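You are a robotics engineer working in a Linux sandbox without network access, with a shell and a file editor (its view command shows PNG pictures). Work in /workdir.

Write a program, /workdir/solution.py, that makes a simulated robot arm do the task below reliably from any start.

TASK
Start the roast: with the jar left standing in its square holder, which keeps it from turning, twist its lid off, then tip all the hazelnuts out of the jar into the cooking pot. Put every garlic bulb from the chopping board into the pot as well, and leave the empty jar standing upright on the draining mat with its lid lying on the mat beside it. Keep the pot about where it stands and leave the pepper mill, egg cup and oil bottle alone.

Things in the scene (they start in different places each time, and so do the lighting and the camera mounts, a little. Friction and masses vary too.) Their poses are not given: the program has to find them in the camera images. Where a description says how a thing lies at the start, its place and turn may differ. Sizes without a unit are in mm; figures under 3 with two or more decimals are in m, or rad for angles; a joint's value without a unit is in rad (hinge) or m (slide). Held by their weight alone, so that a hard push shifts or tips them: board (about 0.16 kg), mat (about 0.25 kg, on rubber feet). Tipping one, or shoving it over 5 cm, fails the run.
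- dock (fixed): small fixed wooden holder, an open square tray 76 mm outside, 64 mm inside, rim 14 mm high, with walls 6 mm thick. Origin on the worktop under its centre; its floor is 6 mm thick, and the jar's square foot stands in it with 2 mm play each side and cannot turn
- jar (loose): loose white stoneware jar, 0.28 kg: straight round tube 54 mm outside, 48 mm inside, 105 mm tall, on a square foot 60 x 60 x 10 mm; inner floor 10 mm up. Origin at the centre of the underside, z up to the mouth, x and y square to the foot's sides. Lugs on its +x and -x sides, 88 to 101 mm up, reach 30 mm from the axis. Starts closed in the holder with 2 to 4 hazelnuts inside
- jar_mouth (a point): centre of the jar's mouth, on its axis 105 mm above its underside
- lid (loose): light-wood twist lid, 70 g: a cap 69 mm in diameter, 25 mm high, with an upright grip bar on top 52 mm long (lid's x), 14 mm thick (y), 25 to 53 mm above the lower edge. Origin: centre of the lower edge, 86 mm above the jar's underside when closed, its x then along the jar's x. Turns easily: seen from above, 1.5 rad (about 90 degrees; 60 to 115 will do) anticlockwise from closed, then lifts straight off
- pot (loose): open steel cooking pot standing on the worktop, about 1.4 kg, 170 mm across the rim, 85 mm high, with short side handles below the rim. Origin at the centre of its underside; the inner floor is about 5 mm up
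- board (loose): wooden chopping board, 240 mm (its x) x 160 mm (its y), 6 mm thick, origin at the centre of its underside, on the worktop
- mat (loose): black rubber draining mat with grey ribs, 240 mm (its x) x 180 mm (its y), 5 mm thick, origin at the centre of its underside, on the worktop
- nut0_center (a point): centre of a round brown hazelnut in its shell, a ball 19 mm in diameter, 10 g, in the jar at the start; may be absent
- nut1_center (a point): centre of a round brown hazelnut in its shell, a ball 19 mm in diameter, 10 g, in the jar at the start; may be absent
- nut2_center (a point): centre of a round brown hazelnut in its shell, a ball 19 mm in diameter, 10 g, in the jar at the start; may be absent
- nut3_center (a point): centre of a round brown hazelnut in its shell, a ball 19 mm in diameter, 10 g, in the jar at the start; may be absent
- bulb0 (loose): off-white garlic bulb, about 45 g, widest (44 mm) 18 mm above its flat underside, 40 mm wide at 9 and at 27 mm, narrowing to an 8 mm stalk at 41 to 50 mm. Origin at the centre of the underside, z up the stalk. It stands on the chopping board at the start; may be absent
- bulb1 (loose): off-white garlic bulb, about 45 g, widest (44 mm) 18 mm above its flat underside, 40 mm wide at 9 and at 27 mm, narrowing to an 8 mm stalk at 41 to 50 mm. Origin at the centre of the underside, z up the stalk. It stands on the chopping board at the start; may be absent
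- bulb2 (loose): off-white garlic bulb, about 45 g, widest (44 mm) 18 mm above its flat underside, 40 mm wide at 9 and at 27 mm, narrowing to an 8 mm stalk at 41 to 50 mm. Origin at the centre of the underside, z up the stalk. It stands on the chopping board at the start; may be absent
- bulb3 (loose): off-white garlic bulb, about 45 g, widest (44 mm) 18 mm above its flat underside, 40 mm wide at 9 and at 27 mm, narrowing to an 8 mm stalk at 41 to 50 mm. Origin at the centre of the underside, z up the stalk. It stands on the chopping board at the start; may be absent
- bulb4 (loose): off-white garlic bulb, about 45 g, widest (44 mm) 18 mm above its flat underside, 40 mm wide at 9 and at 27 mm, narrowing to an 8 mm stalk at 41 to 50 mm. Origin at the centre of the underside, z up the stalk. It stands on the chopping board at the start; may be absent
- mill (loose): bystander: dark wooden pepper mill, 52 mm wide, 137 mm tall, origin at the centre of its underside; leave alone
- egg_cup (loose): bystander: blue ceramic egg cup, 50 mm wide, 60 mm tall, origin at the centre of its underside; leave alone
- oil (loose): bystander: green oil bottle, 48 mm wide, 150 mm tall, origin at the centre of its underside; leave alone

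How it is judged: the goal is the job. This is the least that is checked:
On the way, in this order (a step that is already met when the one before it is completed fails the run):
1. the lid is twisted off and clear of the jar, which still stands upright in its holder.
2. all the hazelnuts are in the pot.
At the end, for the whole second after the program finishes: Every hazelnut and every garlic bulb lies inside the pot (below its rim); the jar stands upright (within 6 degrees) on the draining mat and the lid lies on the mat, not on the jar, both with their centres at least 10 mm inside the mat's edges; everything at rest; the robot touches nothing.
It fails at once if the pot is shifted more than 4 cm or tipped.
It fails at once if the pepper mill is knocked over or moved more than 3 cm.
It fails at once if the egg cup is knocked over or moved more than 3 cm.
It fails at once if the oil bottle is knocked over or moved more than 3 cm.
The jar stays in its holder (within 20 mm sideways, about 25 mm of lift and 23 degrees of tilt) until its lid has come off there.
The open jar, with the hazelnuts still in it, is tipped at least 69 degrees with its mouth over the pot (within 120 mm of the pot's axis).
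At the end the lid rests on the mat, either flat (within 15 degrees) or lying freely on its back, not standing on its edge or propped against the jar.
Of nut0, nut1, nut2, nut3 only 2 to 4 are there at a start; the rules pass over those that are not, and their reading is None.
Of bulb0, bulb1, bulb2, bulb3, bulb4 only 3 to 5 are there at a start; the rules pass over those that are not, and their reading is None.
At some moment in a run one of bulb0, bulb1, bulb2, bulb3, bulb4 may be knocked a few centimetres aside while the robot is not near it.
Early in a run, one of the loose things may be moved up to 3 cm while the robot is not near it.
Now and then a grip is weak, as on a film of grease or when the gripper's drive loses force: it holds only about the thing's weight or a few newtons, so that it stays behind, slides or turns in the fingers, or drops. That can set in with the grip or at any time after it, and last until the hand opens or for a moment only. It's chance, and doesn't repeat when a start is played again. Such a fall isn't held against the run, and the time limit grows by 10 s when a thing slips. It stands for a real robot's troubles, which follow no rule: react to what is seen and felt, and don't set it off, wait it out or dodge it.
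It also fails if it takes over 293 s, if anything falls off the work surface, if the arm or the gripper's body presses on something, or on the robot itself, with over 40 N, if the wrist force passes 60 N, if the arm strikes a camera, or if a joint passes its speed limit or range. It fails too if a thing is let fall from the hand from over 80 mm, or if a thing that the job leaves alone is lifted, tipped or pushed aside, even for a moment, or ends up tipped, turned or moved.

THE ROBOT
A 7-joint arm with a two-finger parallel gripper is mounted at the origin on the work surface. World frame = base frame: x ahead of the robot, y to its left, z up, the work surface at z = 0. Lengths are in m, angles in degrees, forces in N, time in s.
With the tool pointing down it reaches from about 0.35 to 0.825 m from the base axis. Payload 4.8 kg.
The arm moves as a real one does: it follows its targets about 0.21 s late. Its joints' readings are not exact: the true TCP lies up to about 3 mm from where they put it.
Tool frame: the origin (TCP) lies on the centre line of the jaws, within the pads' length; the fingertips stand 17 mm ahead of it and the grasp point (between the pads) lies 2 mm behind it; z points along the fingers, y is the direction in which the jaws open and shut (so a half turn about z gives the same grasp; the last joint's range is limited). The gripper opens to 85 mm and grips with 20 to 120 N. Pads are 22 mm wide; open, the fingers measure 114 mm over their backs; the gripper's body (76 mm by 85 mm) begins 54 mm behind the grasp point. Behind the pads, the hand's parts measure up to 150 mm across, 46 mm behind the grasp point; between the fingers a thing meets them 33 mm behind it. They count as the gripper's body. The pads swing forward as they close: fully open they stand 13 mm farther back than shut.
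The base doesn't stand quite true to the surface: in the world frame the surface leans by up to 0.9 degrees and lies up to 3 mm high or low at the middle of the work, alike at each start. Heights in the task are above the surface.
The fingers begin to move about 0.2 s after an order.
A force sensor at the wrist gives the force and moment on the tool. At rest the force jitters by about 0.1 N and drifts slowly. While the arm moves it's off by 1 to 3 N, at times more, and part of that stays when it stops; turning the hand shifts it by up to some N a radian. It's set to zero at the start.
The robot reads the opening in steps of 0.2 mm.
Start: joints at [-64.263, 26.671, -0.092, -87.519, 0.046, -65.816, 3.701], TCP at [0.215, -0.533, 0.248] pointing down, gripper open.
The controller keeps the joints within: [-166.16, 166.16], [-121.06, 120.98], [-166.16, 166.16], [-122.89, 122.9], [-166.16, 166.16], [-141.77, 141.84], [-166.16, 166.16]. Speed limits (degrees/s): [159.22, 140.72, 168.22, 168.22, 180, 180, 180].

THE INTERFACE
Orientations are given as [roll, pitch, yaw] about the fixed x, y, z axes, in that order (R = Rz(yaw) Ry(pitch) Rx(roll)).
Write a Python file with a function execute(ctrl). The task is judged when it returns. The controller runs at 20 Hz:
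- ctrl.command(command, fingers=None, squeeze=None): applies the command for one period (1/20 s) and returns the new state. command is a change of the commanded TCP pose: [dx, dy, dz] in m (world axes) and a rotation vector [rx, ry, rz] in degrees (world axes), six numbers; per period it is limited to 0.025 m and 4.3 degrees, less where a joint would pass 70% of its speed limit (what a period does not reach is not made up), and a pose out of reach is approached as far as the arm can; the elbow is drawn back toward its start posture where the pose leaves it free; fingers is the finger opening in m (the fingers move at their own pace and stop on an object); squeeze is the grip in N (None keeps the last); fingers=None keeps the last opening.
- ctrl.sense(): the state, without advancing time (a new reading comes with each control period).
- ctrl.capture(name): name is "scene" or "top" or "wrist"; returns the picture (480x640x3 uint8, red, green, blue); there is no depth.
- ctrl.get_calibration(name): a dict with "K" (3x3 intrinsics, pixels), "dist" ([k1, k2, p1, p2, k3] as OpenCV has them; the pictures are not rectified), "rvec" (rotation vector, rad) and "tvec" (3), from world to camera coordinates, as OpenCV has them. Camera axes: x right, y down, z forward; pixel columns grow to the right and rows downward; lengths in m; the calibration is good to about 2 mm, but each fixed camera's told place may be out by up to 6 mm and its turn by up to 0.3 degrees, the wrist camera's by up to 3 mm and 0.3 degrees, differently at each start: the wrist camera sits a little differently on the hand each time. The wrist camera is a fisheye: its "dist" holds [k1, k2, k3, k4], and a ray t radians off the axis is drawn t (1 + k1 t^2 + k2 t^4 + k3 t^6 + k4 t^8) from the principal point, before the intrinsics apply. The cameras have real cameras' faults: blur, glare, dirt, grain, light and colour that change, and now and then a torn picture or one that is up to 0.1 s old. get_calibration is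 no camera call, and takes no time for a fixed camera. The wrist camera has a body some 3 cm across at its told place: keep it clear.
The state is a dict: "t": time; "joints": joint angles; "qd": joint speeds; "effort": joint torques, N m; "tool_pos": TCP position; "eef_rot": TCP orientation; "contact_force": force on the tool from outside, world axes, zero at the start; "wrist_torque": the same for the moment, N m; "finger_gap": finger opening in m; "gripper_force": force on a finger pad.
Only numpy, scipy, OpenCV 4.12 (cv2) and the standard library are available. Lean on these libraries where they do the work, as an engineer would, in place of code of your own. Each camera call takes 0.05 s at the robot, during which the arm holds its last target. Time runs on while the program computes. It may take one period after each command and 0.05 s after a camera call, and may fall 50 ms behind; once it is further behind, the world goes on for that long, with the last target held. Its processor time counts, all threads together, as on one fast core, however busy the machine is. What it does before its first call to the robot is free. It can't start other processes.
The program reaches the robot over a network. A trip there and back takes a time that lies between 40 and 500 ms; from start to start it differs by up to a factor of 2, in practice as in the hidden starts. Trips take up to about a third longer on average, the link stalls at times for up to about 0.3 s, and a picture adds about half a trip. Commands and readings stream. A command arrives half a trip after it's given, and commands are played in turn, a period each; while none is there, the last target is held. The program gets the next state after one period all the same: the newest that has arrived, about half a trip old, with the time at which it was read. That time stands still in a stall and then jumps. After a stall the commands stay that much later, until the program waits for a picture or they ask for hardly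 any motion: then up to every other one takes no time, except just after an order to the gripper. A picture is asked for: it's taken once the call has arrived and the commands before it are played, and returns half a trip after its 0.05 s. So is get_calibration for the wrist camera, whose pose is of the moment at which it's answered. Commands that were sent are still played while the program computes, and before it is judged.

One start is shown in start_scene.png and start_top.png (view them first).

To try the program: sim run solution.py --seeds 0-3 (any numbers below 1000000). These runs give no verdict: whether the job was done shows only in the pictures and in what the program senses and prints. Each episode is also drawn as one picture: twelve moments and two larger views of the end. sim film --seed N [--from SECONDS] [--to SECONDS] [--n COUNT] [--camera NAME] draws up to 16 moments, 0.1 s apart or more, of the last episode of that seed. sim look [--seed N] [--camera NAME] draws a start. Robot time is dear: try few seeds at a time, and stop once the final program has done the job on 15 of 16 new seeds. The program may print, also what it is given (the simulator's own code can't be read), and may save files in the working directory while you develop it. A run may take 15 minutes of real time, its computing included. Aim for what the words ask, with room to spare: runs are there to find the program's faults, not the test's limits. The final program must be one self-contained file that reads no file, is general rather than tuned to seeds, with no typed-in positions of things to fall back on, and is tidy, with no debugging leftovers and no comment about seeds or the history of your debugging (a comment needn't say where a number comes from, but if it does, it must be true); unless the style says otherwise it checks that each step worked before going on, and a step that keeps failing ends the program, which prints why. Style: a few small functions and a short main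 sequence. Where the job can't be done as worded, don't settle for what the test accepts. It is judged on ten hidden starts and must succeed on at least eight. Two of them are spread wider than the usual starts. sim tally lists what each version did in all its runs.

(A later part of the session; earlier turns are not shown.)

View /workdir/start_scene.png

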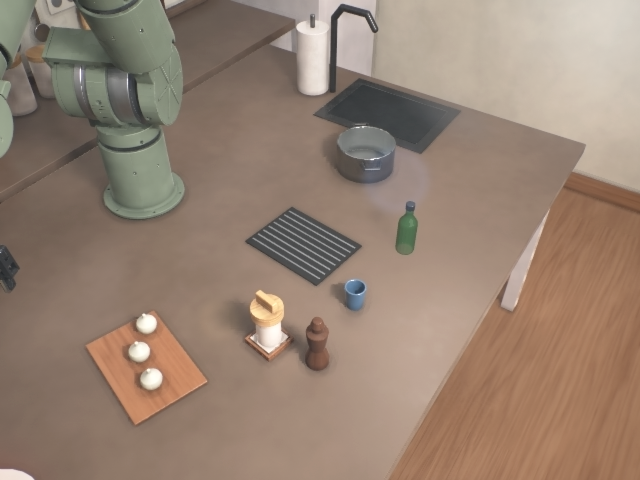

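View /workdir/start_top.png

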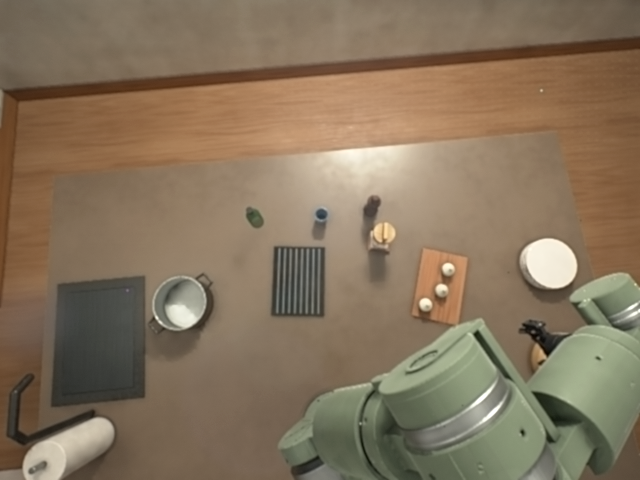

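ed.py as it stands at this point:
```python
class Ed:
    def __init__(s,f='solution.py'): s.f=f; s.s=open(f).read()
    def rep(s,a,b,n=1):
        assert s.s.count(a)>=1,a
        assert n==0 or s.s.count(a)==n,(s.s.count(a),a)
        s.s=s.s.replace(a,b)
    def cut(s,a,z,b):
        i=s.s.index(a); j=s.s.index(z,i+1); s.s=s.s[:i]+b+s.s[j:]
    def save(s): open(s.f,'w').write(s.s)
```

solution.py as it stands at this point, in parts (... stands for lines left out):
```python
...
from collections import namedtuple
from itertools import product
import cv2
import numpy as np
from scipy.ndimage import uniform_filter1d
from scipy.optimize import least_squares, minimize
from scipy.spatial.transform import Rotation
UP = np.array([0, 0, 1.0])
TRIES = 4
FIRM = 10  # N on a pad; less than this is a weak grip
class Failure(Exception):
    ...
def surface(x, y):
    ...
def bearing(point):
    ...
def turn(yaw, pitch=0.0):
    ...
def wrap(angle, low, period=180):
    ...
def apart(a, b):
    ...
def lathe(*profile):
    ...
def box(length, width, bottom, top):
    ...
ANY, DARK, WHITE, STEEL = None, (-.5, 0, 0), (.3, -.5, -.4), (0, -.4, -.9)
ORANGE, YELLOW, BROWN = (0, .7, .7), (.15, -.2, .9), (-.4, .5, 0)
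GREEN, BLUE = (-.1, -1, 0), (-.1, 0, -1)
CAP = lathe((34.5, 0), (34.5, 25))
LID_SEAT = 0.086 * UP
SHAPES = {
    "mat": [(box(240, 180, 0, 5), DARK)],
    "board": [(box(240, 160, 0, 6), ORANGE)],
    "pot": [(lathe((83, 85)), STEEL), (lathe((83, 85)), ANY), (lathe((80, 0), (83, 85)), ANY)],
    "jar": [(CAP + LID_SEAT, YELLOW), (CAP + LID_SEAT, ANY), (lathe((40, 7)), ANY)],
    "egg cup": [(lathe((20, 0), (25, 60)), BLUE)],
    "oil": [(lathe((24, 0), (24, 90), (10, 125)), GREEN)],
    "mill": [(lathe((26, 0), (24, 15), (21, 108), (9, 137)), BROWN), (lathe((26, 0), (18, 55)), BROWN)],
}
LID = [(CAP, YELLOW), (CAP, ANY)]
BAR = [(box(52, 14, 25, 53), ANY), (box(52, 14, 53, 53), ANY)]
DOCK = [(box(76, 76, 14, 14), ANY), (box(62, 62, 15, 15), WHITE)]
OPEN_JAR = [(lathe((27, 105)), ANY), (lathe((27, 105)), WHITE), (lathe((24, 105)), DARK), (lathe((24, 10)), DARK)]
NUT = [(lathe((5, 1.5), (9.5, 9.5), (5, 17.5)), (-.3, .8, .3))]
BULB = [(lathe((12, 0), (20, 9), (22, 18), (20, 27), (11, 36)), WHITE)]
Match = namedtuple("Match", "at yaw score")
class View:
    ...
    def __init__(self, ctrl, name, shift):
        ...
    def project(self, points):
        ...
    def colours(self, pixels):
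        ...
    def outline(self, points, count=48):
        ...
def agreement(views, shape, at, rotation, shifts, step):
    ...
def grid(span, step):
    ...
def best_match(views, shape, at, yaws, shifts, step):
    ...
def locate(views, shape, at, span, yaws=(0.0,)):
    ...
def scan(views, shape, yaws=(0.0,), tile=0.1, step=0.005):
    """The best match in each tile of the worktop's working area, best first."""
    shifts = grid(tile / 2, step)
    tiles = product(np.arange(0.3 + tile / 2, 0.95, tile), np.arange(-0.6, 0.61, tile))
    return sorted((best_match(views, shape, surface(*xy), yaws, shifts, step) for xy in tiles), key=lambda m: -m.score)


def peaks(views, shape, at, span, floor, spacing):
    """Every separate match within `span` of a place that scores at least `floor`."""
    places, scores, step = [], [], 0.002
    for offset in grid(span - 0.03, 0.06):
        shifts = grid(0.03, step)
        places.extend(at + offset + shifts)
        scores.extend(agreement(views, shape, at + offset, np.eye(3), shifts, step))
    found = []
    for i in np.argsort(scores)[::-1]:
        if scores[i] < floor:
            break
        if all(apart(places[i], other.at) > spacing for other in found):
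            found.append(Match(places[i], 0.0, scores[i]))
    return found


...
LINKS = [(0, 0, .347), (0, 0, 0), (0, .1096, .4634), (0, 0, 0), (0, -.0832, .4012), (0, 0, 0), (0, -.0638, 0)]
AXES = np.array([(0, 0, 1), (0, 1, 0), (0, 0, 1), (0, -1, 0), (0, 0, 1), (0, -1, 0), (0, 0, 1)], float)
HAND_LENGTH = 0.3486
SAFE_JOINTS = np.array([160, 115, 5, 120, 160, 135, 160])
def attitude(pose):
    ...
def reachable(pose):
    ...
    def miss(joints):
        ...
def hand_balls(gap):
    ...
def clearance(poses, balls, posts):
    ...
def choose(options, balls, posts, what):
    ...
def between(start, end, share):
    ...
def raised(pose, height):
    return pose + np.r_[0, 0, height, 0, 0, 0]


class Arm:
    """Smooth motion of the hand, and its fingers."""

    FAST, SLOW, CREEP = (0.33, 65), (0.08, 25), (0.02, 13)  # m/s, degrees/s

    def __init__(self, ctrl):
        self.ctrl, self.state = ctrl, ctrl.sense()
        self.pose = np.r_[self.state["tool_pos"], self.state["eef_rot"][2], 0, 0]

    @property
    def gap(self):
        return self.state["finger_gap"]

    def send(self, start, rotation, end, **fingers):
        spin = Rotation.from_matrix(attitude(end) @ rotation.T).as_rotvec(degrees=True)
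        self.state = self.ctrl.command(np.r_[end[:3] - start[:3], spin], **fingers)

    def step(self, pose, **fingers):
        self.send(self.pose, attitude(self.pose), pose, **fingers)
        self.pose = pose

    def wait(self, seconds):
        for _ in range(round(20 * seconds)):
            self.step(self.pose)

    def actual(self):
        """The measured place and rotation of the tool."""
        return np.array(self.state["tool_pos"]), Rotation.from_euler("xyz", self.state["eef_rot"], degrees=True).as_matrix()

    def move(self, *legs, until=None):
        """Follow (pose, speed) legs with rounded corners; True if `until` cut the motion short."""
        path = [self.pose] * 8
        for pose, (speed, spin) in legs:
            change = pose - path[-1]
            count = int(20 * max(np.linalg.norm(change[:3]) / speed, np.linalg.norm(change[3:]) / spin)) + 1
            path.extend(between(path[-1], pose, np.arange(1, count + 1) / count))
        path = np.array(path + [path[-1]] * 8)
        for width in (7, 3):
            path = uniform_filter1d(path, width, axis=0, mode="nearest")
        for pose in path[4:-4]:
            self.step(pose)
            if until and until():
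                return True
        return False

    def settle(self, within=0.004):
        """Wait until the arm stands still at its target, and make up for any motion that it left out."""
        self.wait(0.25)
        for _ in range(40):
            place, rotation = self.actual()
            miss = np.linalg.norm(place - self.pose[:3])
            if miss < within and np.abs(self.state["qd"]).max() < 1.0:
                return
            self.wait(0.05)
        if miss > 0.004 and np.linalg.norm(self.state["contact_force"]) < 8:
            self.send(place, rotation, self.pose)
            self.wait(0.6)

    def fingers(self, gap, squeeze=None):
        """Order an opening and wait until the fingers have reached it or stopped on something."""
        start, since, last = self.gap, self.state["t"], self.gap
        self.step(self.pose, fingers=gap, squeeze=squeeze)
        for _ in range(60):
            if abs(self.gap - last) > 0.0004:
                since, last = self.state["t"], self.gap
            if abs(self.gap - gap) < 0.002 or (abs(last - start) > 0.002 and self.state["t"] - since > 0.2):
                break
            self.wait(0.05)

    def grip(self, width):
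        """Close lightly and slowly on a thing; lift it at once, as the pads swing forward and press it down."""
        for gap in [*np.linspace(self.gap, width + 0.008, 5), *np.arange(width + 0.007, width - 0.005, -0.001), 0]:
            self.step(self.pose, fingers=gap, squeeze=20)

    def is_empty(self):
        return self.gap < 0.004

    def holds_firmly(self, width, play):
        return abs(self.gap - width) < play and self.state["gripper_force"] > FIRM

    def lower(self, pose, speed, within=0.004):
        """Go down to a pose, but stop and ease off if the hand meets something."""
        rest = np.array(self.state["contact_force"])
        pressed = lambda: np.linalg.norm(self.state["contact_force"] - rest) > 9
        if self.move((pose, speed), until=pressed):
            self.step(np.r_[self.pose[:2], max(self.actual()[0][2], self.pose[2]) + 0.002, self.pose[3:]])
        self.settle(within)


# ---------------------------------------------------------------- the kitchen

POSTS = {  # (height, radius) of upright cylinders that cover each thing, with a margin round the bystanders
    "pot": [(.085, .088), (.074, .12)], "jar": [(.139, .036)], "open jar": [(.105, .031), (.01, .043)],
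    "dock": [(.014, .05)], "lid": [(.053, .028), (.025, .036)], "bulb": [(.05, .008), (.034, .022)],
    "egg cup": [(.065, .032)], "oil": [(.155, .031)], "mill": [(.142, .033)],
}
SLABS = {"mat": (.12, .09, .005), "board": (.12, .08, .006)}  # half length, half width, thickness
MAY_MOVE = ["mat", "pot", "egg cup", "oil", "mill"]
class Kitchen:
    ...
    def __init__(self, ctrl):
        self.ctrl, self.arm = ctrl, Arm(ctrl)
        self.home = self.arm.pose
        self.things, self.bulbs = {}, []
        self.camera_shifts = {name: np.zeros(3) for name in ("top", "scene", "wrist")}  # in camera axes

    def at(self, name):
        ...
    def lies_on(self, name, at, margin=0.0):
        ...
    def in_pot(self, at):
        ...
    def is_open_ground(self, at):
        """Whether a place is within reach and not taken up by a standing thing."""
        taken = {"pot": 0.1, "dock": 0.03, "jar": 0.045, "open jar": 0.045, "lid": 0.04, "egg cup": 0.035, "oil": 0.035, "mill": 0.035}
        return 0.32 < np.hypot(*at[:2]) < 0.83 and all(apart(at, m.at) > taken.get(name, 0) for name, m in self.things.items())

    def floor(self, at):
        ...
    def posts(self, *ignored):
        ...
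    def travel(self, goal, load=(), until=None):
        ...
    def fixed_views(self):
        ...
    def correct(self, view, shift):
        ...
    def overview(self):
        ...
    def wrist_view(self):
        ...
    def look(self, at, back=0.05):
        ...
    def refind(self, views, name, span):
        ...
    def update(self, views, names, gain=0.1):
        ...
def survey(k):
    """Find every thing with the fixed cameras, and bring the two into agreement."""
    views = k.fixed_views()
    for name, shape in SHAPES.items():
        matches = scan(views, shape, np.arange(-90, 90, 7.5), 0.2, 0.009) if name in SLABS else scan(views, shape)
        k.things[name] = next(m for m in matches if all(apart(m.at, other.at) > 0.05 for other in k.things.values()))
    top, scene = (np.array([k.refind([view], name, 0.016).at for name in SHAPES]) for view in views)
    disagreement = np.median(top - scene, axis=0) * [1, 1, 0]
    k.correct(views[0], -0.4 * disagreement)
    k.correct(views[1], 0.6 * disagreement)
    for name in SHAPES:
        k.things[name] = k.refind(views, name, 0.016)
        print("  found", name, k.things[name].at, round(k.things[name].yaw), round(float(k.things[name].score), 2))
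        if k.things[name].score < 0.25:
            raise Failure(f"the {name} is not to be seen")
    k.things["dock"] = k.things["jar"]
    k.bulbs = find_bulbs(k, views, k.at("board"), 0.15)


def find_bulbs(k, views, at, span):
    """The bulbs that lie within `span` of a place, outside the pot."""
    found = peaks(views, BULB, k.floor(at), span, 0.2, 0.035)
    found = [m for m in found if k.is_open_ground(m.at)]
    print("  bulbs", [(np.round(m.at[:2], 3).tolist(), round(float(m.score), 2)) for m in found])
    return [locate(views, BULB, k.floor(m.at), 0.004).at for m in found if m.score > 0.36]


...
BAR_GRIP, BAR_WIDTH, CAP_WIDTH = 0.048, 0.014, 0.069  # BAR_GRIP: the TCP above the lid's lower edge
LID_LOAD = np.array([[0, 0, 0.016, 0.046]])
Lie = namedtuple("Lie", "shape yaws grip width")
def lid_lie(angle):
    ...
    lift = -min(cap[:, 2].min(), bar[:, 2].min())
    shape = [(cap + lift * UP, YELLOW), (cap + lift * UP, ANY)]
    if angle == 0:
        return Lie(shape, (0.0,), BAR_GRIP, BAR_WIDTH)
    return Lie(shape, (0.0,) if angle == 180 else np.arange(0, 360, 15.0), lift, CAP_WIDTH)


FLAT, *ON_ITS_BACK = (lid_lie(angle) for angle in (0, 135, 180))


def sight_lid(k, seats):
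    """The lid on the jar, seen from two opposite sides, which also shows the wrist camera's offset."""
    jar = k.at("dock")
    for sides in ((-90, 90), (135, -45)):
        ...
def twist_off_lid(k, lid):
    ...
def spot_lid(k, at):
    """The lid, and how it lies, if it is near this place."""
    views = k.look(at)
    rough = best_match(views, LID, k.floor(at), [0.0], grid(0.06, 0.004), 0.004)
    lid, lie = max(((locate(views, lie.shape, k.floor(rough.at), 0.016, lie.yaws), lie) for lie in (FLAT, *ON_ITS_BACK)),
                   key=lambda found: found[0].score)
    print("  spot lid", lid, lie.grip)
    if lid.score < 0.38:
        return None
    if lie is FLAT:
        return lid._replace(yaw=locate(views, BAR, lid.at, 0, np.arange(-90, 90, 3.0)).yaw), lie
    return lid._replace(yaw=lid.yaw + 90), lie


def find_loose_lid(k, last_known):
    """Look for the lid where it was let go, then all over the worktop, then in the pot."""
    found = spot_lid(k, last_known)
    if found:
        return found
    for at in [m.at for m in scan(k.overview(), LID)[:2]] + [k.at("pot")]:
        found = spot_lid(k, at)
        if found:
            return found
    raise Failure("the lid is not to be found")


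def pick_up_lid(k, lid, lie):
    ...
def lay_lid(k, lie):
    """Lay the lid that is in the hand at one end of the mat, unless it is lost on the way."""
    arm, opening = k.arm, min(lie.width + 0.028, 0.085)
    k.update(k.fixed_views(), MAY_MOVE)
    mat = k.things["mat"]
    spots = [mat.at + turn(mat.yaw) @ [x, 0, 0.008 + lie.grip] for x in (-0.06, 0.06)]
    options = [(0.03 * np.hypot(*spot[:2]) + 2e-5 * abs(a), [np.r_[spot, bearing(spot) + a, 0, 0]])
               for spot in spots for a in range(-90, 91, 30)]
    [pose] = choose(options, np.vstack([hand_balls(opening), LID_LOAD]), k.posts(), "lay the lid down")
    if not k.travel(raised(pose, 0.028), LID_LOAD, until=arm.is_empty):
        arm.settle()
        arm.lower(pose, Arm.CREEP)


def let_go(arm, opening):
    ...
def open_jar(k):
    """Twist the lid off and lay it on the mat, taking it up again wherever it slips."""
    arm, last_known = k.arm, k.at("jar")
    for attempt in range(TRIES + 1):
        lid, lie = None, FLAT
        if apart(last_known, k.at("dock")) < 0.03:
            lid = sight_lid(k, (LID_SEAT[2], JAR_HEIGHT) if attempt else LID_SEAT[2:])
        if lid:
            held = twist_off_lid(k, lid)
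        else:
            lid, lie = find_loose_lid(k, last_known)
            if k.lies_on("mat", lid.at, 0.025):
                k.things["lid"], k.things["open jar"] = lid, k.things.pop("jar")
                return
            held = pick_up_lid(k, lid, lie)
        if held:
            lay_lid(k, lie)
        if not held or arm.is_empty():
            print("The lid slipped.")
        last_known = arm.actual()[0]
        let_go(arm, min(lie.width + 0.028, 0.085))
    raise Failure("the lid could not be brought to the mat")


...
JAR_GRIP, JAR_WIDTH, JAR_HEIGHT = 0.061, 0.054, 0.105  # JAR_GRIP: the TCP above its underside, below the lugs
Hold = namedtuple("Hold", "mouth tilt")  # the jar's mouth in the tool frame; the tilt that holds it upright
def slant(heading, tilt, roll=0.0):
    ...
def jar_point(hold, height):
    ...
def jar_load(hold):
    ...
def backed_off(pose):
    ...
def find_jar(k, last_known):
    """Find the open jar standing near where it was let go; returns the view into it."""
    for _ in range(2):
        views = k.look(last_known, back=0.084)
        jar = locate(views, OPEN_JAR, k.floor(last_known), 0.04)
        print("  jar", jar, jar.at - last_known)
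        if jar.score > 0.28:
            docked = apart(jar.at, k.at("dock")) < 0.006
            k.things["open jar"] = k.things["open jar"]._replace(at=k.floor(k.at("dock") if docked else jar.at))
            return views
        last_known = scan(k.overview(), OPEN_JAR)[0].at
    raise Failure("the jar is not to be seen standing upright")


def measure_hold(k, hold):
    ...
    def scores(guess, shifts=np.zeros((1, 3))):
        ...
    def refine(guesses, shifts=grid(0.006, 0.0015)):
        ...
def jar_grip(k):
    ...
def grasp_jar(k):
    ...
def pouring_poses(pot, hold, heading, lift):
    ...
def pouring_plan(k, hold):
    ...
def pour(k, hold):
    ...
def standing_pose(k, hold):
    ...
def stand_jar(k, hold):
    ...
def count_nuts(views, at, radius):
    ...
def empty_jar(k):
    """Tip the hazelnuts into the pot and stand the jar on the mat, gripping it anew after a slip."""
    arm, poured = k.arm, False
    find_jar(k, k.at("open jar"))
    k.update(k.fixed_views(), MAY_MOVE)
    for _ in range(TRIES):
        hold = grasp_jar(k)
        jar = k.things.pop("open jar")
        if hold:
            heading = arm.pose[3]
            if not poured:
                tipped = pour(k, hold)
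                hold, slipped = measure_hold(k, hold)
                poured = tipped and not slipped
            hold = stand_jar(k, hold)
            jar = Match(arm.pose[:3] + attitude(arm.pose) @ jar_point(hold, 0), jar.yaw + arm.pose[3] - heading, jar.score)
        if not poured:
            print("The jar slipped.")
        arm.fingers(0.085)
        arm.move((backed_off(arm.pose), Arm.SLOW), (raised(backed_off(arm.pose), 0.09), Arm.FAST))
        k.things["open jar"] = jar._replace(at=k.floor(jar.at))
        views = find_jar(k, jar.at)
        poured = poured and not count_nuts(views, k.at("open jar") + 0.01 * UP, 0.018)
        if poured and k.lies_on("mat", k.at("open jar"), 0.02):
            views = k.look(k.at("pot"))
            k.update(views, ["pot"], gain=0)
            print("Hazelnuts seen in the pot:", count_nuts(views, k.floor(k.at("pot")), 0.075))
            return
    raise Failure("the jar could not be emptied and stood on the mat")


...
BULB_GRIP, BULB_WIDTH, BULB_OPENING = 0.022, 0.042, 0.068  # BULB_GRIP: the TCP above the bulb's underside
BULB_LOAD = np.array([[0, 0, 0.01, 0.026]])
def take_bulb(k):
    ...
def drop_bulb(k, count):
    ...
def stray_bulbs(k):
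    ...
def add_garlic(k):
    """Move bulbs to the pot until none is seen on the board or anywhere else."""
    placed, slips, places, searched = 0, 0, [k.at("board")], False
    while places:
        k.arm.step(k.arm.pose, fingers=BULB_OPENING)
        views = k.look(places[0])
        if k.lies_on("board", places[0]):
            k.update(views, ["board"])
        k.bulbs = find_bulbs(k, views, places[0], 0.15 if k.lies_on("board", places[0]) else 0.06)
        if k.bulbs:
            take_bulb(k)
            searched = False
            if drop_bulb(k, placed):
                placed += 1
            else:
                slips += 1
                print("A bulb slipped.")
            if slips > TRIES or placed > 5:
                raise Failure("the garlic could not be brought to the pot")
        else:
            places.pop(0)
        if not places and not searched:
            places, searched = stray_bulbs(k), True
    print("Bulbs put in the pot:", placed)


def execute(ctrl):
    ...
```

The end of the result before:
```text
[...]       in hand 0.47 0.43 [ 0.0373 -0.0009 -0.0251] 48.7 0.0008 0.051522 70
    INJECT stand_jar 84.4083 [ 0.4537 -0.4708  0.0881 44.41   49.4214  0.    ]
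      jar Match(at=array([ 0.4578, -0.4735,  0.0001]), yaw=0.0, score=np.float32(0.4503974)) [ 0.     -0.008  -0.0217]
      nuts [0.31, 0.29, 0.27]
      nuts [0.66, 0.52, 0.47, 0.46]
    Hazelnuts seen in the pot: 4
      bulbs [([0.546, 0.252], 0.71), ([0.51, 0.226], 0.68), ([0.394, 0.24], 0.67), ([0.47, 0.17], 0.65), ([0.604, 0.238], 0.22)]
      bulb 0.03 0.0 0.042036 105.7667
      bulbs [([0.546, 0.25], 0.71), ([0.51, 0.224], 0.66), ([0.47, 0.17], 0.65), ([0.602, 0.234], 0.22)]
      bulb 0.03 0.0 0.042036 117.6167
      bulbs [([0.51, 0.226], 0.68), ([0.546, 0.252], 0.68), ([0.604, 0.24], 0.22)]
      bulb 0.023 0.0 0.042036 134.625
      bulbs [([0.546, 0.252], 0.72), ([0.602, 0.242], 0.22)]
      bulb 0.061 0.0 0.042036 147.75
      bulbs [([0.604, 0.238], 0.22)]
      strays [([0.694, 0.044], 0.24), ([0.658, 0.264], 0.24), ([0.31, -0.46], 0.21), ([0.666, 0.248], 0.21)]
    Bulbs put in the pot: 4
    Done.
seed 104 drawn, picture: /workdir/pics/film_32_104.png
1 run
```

```bash
cd /workdir; sed -i "s|name='/workdir/d/r%d.pkl'%(_tm.time()\*1000)|name='/workdir/d/r%d_%d.pkl'%(_tm.time()*1000,int(abs(ctrl.get_calibration('top')['tvec'][0])*1e7)%10000)|" wrap.txt; sim film --seed 105 --from 35.3 --to 37.5 --n 12
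```

View /workdir/pics/film_31_105.png

```text
picture: /workdir/pics/part_1_105.png
```

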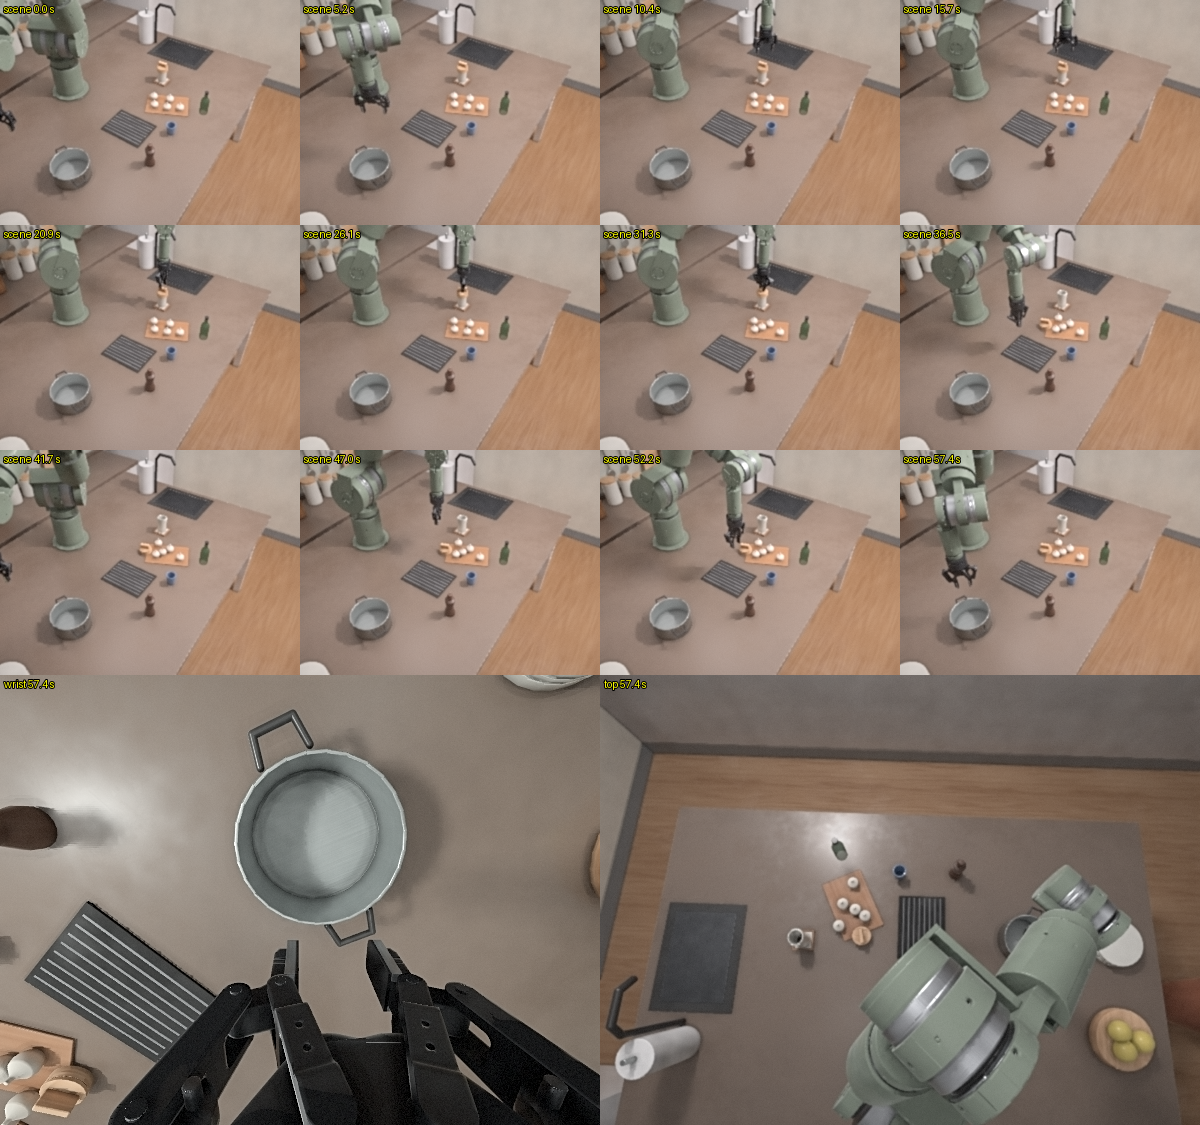

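```bash
cd /workdir; cat > edit6.py <<'E'
from ed import Ed
e=Ed()
e.rep('"jar": [(.139, .036)], "open jar": [(.105, .031), (.01, .043)],','"jar": [(.105, .031), (.01, .043)],')
e.rep('"jar": 0.045, "open jar": 0.045,','"jar": 0.045,')
e.rep('''                k.things["lid"], k.things["open jar"] = lid, k.things.pop("jar")
''','''                k.things["lid"] = lid
''')
e.rep('"open jar"','"jar"',0)
e.rep('''    k.things["dock"] = k.things["jar"]
''','''    k.things["dock"] = k.things["jar"]
    k.things["lid"] = k.things["jar"]._replace(at=k.at("jar") + LID_SEAT)
    k.first_views = views
''')
e.rep('self.things, self.bulbs = {}, []','self.things, self.bulbs, self.first_views = {}, [], []')
e.rep('''        lid, lie = None, FLAT
''','''        lid, lie = None, FLAT
''')
e.rep('''        if lid:
            held = twist''','''        k.things.pop("lid", None)
        if lid:
            held = twist''')
e.rep('''    rough = best_match(views, LID, k.floor(at), [0.0], grid(0.06, 0.004), 0.004)
    lid, lie = max(((locate(views, lie.shape, k.floor(rough.at), 0.016, lie.yaws), lie) for lie in (FLAT, *ON_ITS_BACK)),
                   key=lambda found: found[0].score)
    print("  spot lid", lid, lie.grip)
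''','''    rough = [m.at for m in peaks(views, LID, k.floor(at), 0.12, 0, 0.04)[:2] if apart(m.at, k.at("dock")) > 0.03]
    fits = [(locate(views, lie.shape, k.floor(near), 0.016, lie.yaws), lie) for near, lie in product(rough, LIES)]
    print("  spot lid", [(m.at[:2], round(float(m.score), 2)) for m, _ in fits])
    lid, lie = max(fits, key=lambda fit: fit[0].score)
''')
e.rep('if apart(m.at, k.at("dock")) > 0.03]','if apart(m.at, k.at("dock")) > 0.03][:2]')
e.rep('0.12, 0, 0.04)[:2]','0.12, 0, 0.04)')
e.rep('FLAT, *ON_ITS_BACK = (lid_lie(angle) for angle in (0, 135, 180))','LIES = [lid_lie(angle) for angle in (0, 135, 180)]\nFLAT = LIES[0]')
e.rep('''    for at in [m.at for m in scan(k.overview(), LID)[:2]] + [k.at("pot")]:''','''    for at in newcomers(k, LID)[:2] + [k.at("pot")]:''')
e.rep('''def find_bulbs(''','''def newcomers(k, shape):
    """Places on the worktop where the shape now shows, ordered by how much better than at the start."""
    matches = scan(k.overview(), shape, step=0.004)[:15]
    gains = [m.score - best_match(k.first_views, shape, m.at, [0.0], grid(0.004, 0.004), 0.004).score for m in matches]
    print("  newcomers", [(m.at[:2], round(float(m.score), 2), round(float(g), 2)) for m, g in zip(matches, gains) if g > .05])
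    return [matches[i].at for i in np.argsort(gains)[::-1]]


def find_bulbs(''')
e.rep('last_known = scan(k.overview(), OPEN_JAR)[0].at','last_known = newcomers(k, OPEN_JAR)[0]')
e.rep('''    k.update(k.fixed_views(), MAY_MOVE)
    for _ in range(TRIES):
        hold = grasp_jar''','''    views = k.fixed_views()
    k.update(views, MAY_MOVE)
    k.bulbs += find_bulbs(k, views, k.at("board"), 0.18)
    for _ in range(TRIES):
        hold = grasp_jar''')
e.rep('''def peaks(views, shape, at, span, floor, spacing):
    """Every separate match within `span` of a place that scores at least `floor`."""''','''def peaks(views, shape, at, span, floor, spacing):
    """Up to a dozen separate matches within `span` of a place that score at least `floor`, best first."""''')
e.cut('''    found = []
    for i in np.argsort(scores)''','    return found\n','''    places, scores, found = np.array(places), np.array(scores), []
    while scores.max() >= floor and len(found) < 12:
        found.append(Match(places[scores.argmax()], 0.0, scores.max()))
        scores[np.linalg.norm(places - found[-1].at, axis=1) < spacing] = -1
''')
e.rep('places[0], 0.15 if','places[0], 0.18 if')
e.save()
E
python3 edit6.py
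mk(){ (cat solution.py; echo "FAULTS=$2"; echo "$4"; cat inj.txt wrap.txt) > inj$1.py; sim run inj$1.py --seeds $3 > outi$1.txt 2>&1 & }
SK='def empty_jar(k): pass
def add_garlic(k): pass'
mk A '[("lay_lid","travel",lambda n,p:p[1]<.09,.03,6),("drop_bulb","travel",lambda n,p:n>14,.055,6),("drop_bulb","travel",lambda n,p:n>60,.055,6)]' 105 'def empty_jar(k): pass'
mk B '[("lay_lid","travel",lambda n,p:p[1]>.07,.03,6)]' 102 "$SK"
mk C '[("lay_lid","travel",lambda n,p:p[1]>-.03,.03,6)]' 103 "$SK"
mk D '[("lay_lid","travel",lambda n,p:n>2,.03,6)]' 101 "$SK"
wait; cat outi?.txt | grep -v "  found\|update" | cut -c1-330
```

```text
seed 105: ran (188.96 s, 6.12 s of it while the program computed)
  peaks (forces smoothed over 0.04 s; joint_speed as a share of its limit): {'wrist_N': 26.48, 'joint_speed': 0.44}
  printed:
    REC /workdir/d/r1799223259722_1978.pkl
      bulbs [([0.515, 0.157], 0.79), ([0.585, 0.177], 0.76), ([0.565, 0.249], 0.76), ([0.649, 0.215], 0.75), ([0.471, 0.219], 0.73)]
      lid fits Match(at=array([0.4165, 0.375 , 0.0844]), yaw=0.0, score=np.float32(0.5215707)) Match(at=array([0.423 , 0.377 , 0.0844]), yaw=0.0, score=np.float32(0.475267)) [0.0033 0.001  0.    ]
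      bar Match(at=array([0.4202, 0.3755, 0.0844]), yaw=np.float64(-0.33333333333333337), score=np.float32(0.49724045)) Match(at=array([ 0.4177,  0.3765, -0.0017]), yaw=np.float64(-0.6666666666666669), score=np.float32(0.3559334)) 41.85307040939705
      lid weight 0.6642864326612542 twist 87.66666666666666
    INJECT lay_lid 35.9167 [ 0.4371  0.0894  0.2009 24.0013  0.      0.    ]
    The lid slipped.
      spot lid [(array([0.4429, 0.0984]), 0.5), (array([0.4454, 0.0919]), 0.41), (array([0.4464, 0.0919]), 0.31), (array([ 0.5024, -0.0826]), 0.26), (array([ 0.4929, -0.0946]), 0.33), (array([ 0.5129, -0.0801]), 0.25)]
      spot lid [(array([ 0.428 , -0.0569]), 0.74), (array([ 0.4305, -0.0574]), 0.61), (array([ 0.4285, -0.0554]), 0.45), (array([ 0.414 , -0.0954]), 0.3), (array([ 0.419 , -0.0954]), 0.33), (array([ 0.424 , -0.0969]), 0.24)]
      bulbs [([0.471, 0.209], 0.79), ([0.515, 0.149], 0.79), ([0.563, 0.241], 0.78), ([0.541, 0.191], 0.74), ([0.647, 0.209], 0.73), ([0.591, 0.197], 0.2)]
      bulb 0.037 0.0 0.042036 61.3667
    INJECT drop_bulb 62.0667 [  0.6263   0.1283   0.1517 -29.1759   0.       0.    ]
    A bulb slipped.
      bulbs [([0.515, 0.149], 0.79), ([0.471, 0.209], 0.79), ([0.563, 0.241], 0.76), ([0.541, 0.189], 0.74), ([0.605, 0.095], 0.67)]
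      bulb 0.027 0.0 0.042036 72.2583
    INJECT drop_bulb 73.6083 [  0.539   -0.193    0.1451 -18.5018   0.       0.    ]
    A bulb slipped.
      bulbs [([0.515, 0.149], 0.78), ([0.471, 0.209], 0.77), ([0.563, 0.241], 0.74), ([0.541, 0.189], 0.74)]
      bulb 0.026 0.0 0.042036 85.5917
      bulbs [([0.515, 0.149], 0.77), ([0.541, 0.189], 0.75), ([0.563, 0.241], 0.74)]
      bulb 0.025 0.0 0.042036 105.4333
      bulbs [([0.515, 0.149], 0.76), ([0.541, 0.189], 0.71)]
      bulb 0.025 0.0 0.042036 124.5833
      bulbs [([0.541, 0.189], 0.72)]
      bulb 0.103 0.0 0.042036 139.9333
      bulbs []
      strays [([0.558, -0.344], 0.75), ([0.558, -0.352], 0.48), ([0.406, -0.116], 0.3), ([0.338, 0.496], 0.28)]
      bulbs [([0.558, -0.348], 0.66)]
      bulb 0.004 0.0 0.041664 170.2333
      bulbs []
      bulbs []
      strays [([0.406, -0.116], 0.3), ([0.398, -0.116], 0.27), ([0.338, 0.496], 0.27), ([0.334, -0.472], 0.24)]
    Bulbs put in the pot: 5
    Done.
seed 105 drawn, picture: /workdir/pics/film_35_105.png
1 run
seed 102: ran (55.3 s, 4.71 s of it while the program computed)
  peaks (forces smoothed over 0.04 s; joint_speed as a share of its limit): {'wrist_N': 9.19, 'joint_speed': 0.35}
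  printed:
    REC /workdir/d/r1799223259713_6968.pkl
      bulbs [([0.468, -0.366], 0.79), ([0.374, -0.392], 0.78), ([0.376, -0.316], 0.78), ([0.3, -0.436], 0.31), ([0.296, -0.4], 0.21), ([0.536, -0.294], 0.2)]
      lid fits Match(at=array([ 0.5565, -0.1465,  0.0829]), yaw=0.0, score=np.float32(0.69980866)) Match(at=array([ 0.5555, -0.1475,  0.0829]), yaw=0.0, score=np.float32(0.50923765)) [-0.0005 -0.0005  0.    ]
      bar Match(at=array([ 0.557 , -0.1485,  0.0829]), yaw=np.float64(-10.0), score=np.float32(0.3840212)) Match(at=array([ 0.556 , -0.1475, -0.0031]), yaw=np.float64(-11.666666666666666), score=np.float32(0.35613585)) -14.809484139684033
      lid weight 1.3514153653625154 twist 86.33333333333334
    INJECT lay_lid 30.1 [ 0.4739  0.0787  0.1872 58.8369  0.      0.    ]
    The lid slipped.
      spot lid [(array([0.4319, 0.1796]), 0.42), (array([0.4324, 0.1776]), 0.59), (array([0.4319, 0.1896]), 0.31), (array([0.4454, 0.3396]), 0.24), (array([0.4409, 0.3491]), 0.31), (array([0.4609, 0.3381]), 0.26)]
      spot lid [(array([0.3775, 0.3141]), 0.55), (array([0.3775, 0.3181]), 0.75), (array([0.3775, 0.3196]), 0.63), (array([0.519 , 0.3381]), 0.2), (array([0.519 , 0.3586]), 0.2), (array([0.514 , 0.3446]), 0.19)]
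    Done.
seed 102 drawn, picture: /workdir/pics/film_33_102.png
1 run
seed 103: ran (57.98 s, 4.97 s of it while the program computed)
  peaks (forces smoothed over 0.04 s; joint_speed as a share of its limit): {'wrist_N': 13.91, 'joint_speed': 0.36}
  printed:
    REC /workdir/d/r1799223259718_7056.pkl
      bulbs [([0.641, 0.108], 0.83), ([0.587, 0.158], 0.82), ([0.523, 0.19], 0.82), ([0.483, 0.122], 0.8), ([0.723, 0.31], 0.22), ([0.581, 0.258], 0.2)]
      lid fits Match(at=array([ 0.5885, -0.291 ,  0.0825]), yaw=0.0, score=np.float32(0.5765449)) Match(at=array([ 0.589 , -0.299 ,  0.0825]), yaw=0.0, score=np.float32(0.62986684)) [ 0.0002 -0.004   0.    ]
      bar Match(at=array([ 0.5883, -0.2955,  0.0825]), yaw=np.float64(21.0), score=np.float32(0.46101254)) Match(at=array([ 0.5892, -0.296 , -0.0036]), yaw=np.float64(19.666666666666668), score=np.float32(0.40126988)) -26.613689348342987
      lid weight 0.6367587599748991 twist 86.66666666666667
    INJECT lay_lid 35.4667 [  0.5666  -0.0162   0.1881 -27.7545   0.       0.    ]
    The lid slipped.
      spot lid [(array([0.5592, 0.0823]), 0.73), (array([0.5622, 0.0863]), 0.57), (array([0.5592, 0.0943]), 0.35), (array([0.4972, 0.2083]), 0.25), (array([0.4937, 0.2053]), 0.3), (array([0.5077, 0.2013]), 0.24)]
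      spot lid [(array([0.5355, 0.3773]), 0.71), (array([0.5355, 0.3778]), 0.51), (array([0.534 , 0.3793]), 0.38), (array([0.5   , 0.2568]), 0.23), (array([0.5135, 0.2343]), 0.38), (array([0.506 , 0.2658]), 0.26)]
    Done.
seed 103 drawn, picture: /workdir/pics/film_34_103.png
1 run
seed 101: ran (134.92 s, 8.03 s of it while the program computed)
  peaks (forces smoothed over 0.04 s; joint_speed as a share of its limit): {'wrist_N': 27.44, 'joint_speed': 0.39}
  printed:
    REC /workdir/d/r1799223259722_1821.pkl
      bulbs [([0.558, -0.224], 0.78), ([0.42, -0.208], 0.78), ([0.484, -0.246], 0.77), ([0.628, -0.198], 0.21), ([0.51, -0.328], 0.21)]
      lid fits Match(at=array([0.52  , 0.243 , 0.0843]), yaw=0.0, score=np.float32(0.61756057)) Match(at=array([0.526 , 0.236 , 0.0843]), yaw=0.0, score=np.float32(0.581594)) [ 0.003  -0.0035  0.    ]
      bar Match(at=array([0.5225, 0.2385, 0.0843]), yaw=np.float64(2.6666666666666665), score=np.float32(0.44022018)) Match(at=array([ 0.523 ,  0.2385, -0.0017]), yaw=np.float64(8.333333333333332), score=np.float32(0.367834)) 24.604700736697687
      lid weight 1.3168363685332212 twist 93.66666666666666
    INJECT lay_lid 33.475 [ 0.5229  0.2388  0.1879 96.1802  0.      0.    ]
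    The lid slipped.
      spot lid [(array([0.502 , 0.2477]), 0.3), (array([0.505 , 0.2457]), 0.33), (array([0.5045, 0.2462]), 0.31), (array([0.437 , 0.0147]), 0.22), (array([0.4445, 0.0117]), 0.37), (array([0.4505, 0.0322]), 0.21)]
      newcomers [(array([ 0.41 , -0.172]), 0.43, 0.07), (array([ 0.354, -0.444]), 0.31, 0.06)]
      spot lid [(array([ 0.406 , -0.1625]), 0.35), (array([ 0.4105, -0.161 ]), 0.39), (array([ 0.4125, -0.1665]), 0.33), (array([ 0.4295, -0.2445]), 0.32), (array([ 0.43 , -0.248]), 0.35), (array([ 0.436 , -0.2355]), 0.28)]
    The lid slipped.
      spot lid [(array([ 0.4065, -0.1623]), 0.35), (array([ 0.4035, -0.1628]), 0.38), (array([ 0.413 , -0.1638]), 0.32), (array([ 0.4305, -0.2443]), 0.31), (array([ 0.4305, -0.2473]), 0.35), (array([ 0.4355, -0.2323]), 0.26)]
      newcomers [(array([ 0.41 , -0.168]), 0.43, 0.06)]
      spot lid [(array([ 0.4055, -0.163 ]), 0.36), (array([ 0.41  , -0.1615]), 0.39), (array([ 0.4125, -0.166 ]), 0.33), (array([ 0.4305, -0.2455]), 0.32), (array([ 0.43  , -0.2475]), 0.35), (array([ 0.4355, -0.2345]), 0.28)]
    The lid slipped.
      spot lid [(array([ 0.4068, -0.1623]), 0.35), (array([ 0.4028, -0.1638]), 0.37), (array([ 0.4133, -0.1638]), 0.33), (array([ 0.4308, -0.2443]), 0.31), (array([ 0.4303, -0.2473]), 0.35), (array([ 0.4368, -0.2343]), 0.27)]
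      newcomers [(array([ 0.41 , -0.168]), 0.43, 0.07), (array([ 0.398, -0.168]), 0.42, 0.05)]
      spot lid [(array([ 0.405 , -0.1625]), 0.35), (array([ 0.402, -0.164]), 0.37), (array([ 0.412 , -0.1655]), 0.32), (array([ 0.4305, -0.2445]), 0.31), (array([ 0.43 , -0.247]), 0.35), (array([ 0.428, -0.233]), 0.27)]
      spot lid [(array([ 0.4045, -0.163 ]), 0.35), (array([ 0.4085, -0.1615]), 0.38), (array([ 0.411 , -0.1655]), 0.32), (array([ 0.431 , -0.2445]), 0.32), (array([ 0.43 , -0.248]), 0.36), (array([ 0.434, -0.235]), 0.27)]
    The lid slipped.
      spot lid [(array([ 0.4064, -0.1623]), 0.35), (array([ 0.4029, -0.1633]), 0.37), (array([ 0.4129, -0.1638]), 0.32), (array([ 0.4299, -0.2443]), 0.31), (array([ 0.4304, -0.2473]), 0.35), (array([ 0.4344, -0.2323]), 0.26)]
      newcomers [(array([ 0.406, -0.168]), 0.43, 0.07), (array([ 0.398, -0.168]), 0.42, 0.06)]
      spot lid [(array([ 0.405 , -0.1625]), 0.36), (array([ 0.409 , -0.1615]), 0.38), (array([ 0.4125, -0.165 ]), 0.32), (array([ 0.4305, -0.2445]), 0.31), (array([ 0.43  , -0.2475]), 0.36), (array([ 0.43 , -0.233]), 0.26)]
      spot lid [(array([ 0.4045, -0.1625]), 0.35), (array([ 0.409, -0.161]), 0.38), (array([ 0.411, -0.166]), 0.32), (array([ 0.43  , -0.2445]), 0.31), (array([ 0.4295, -0.248 ]), 0.36), (array([ 0.427 , -0.2345]), 0.26)]
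    The lid slipped.
    Stopped: the lid could not be brought to the mat
seed 101 drawn, picture: /workdir/pics/film_36_101.png
1 run
```

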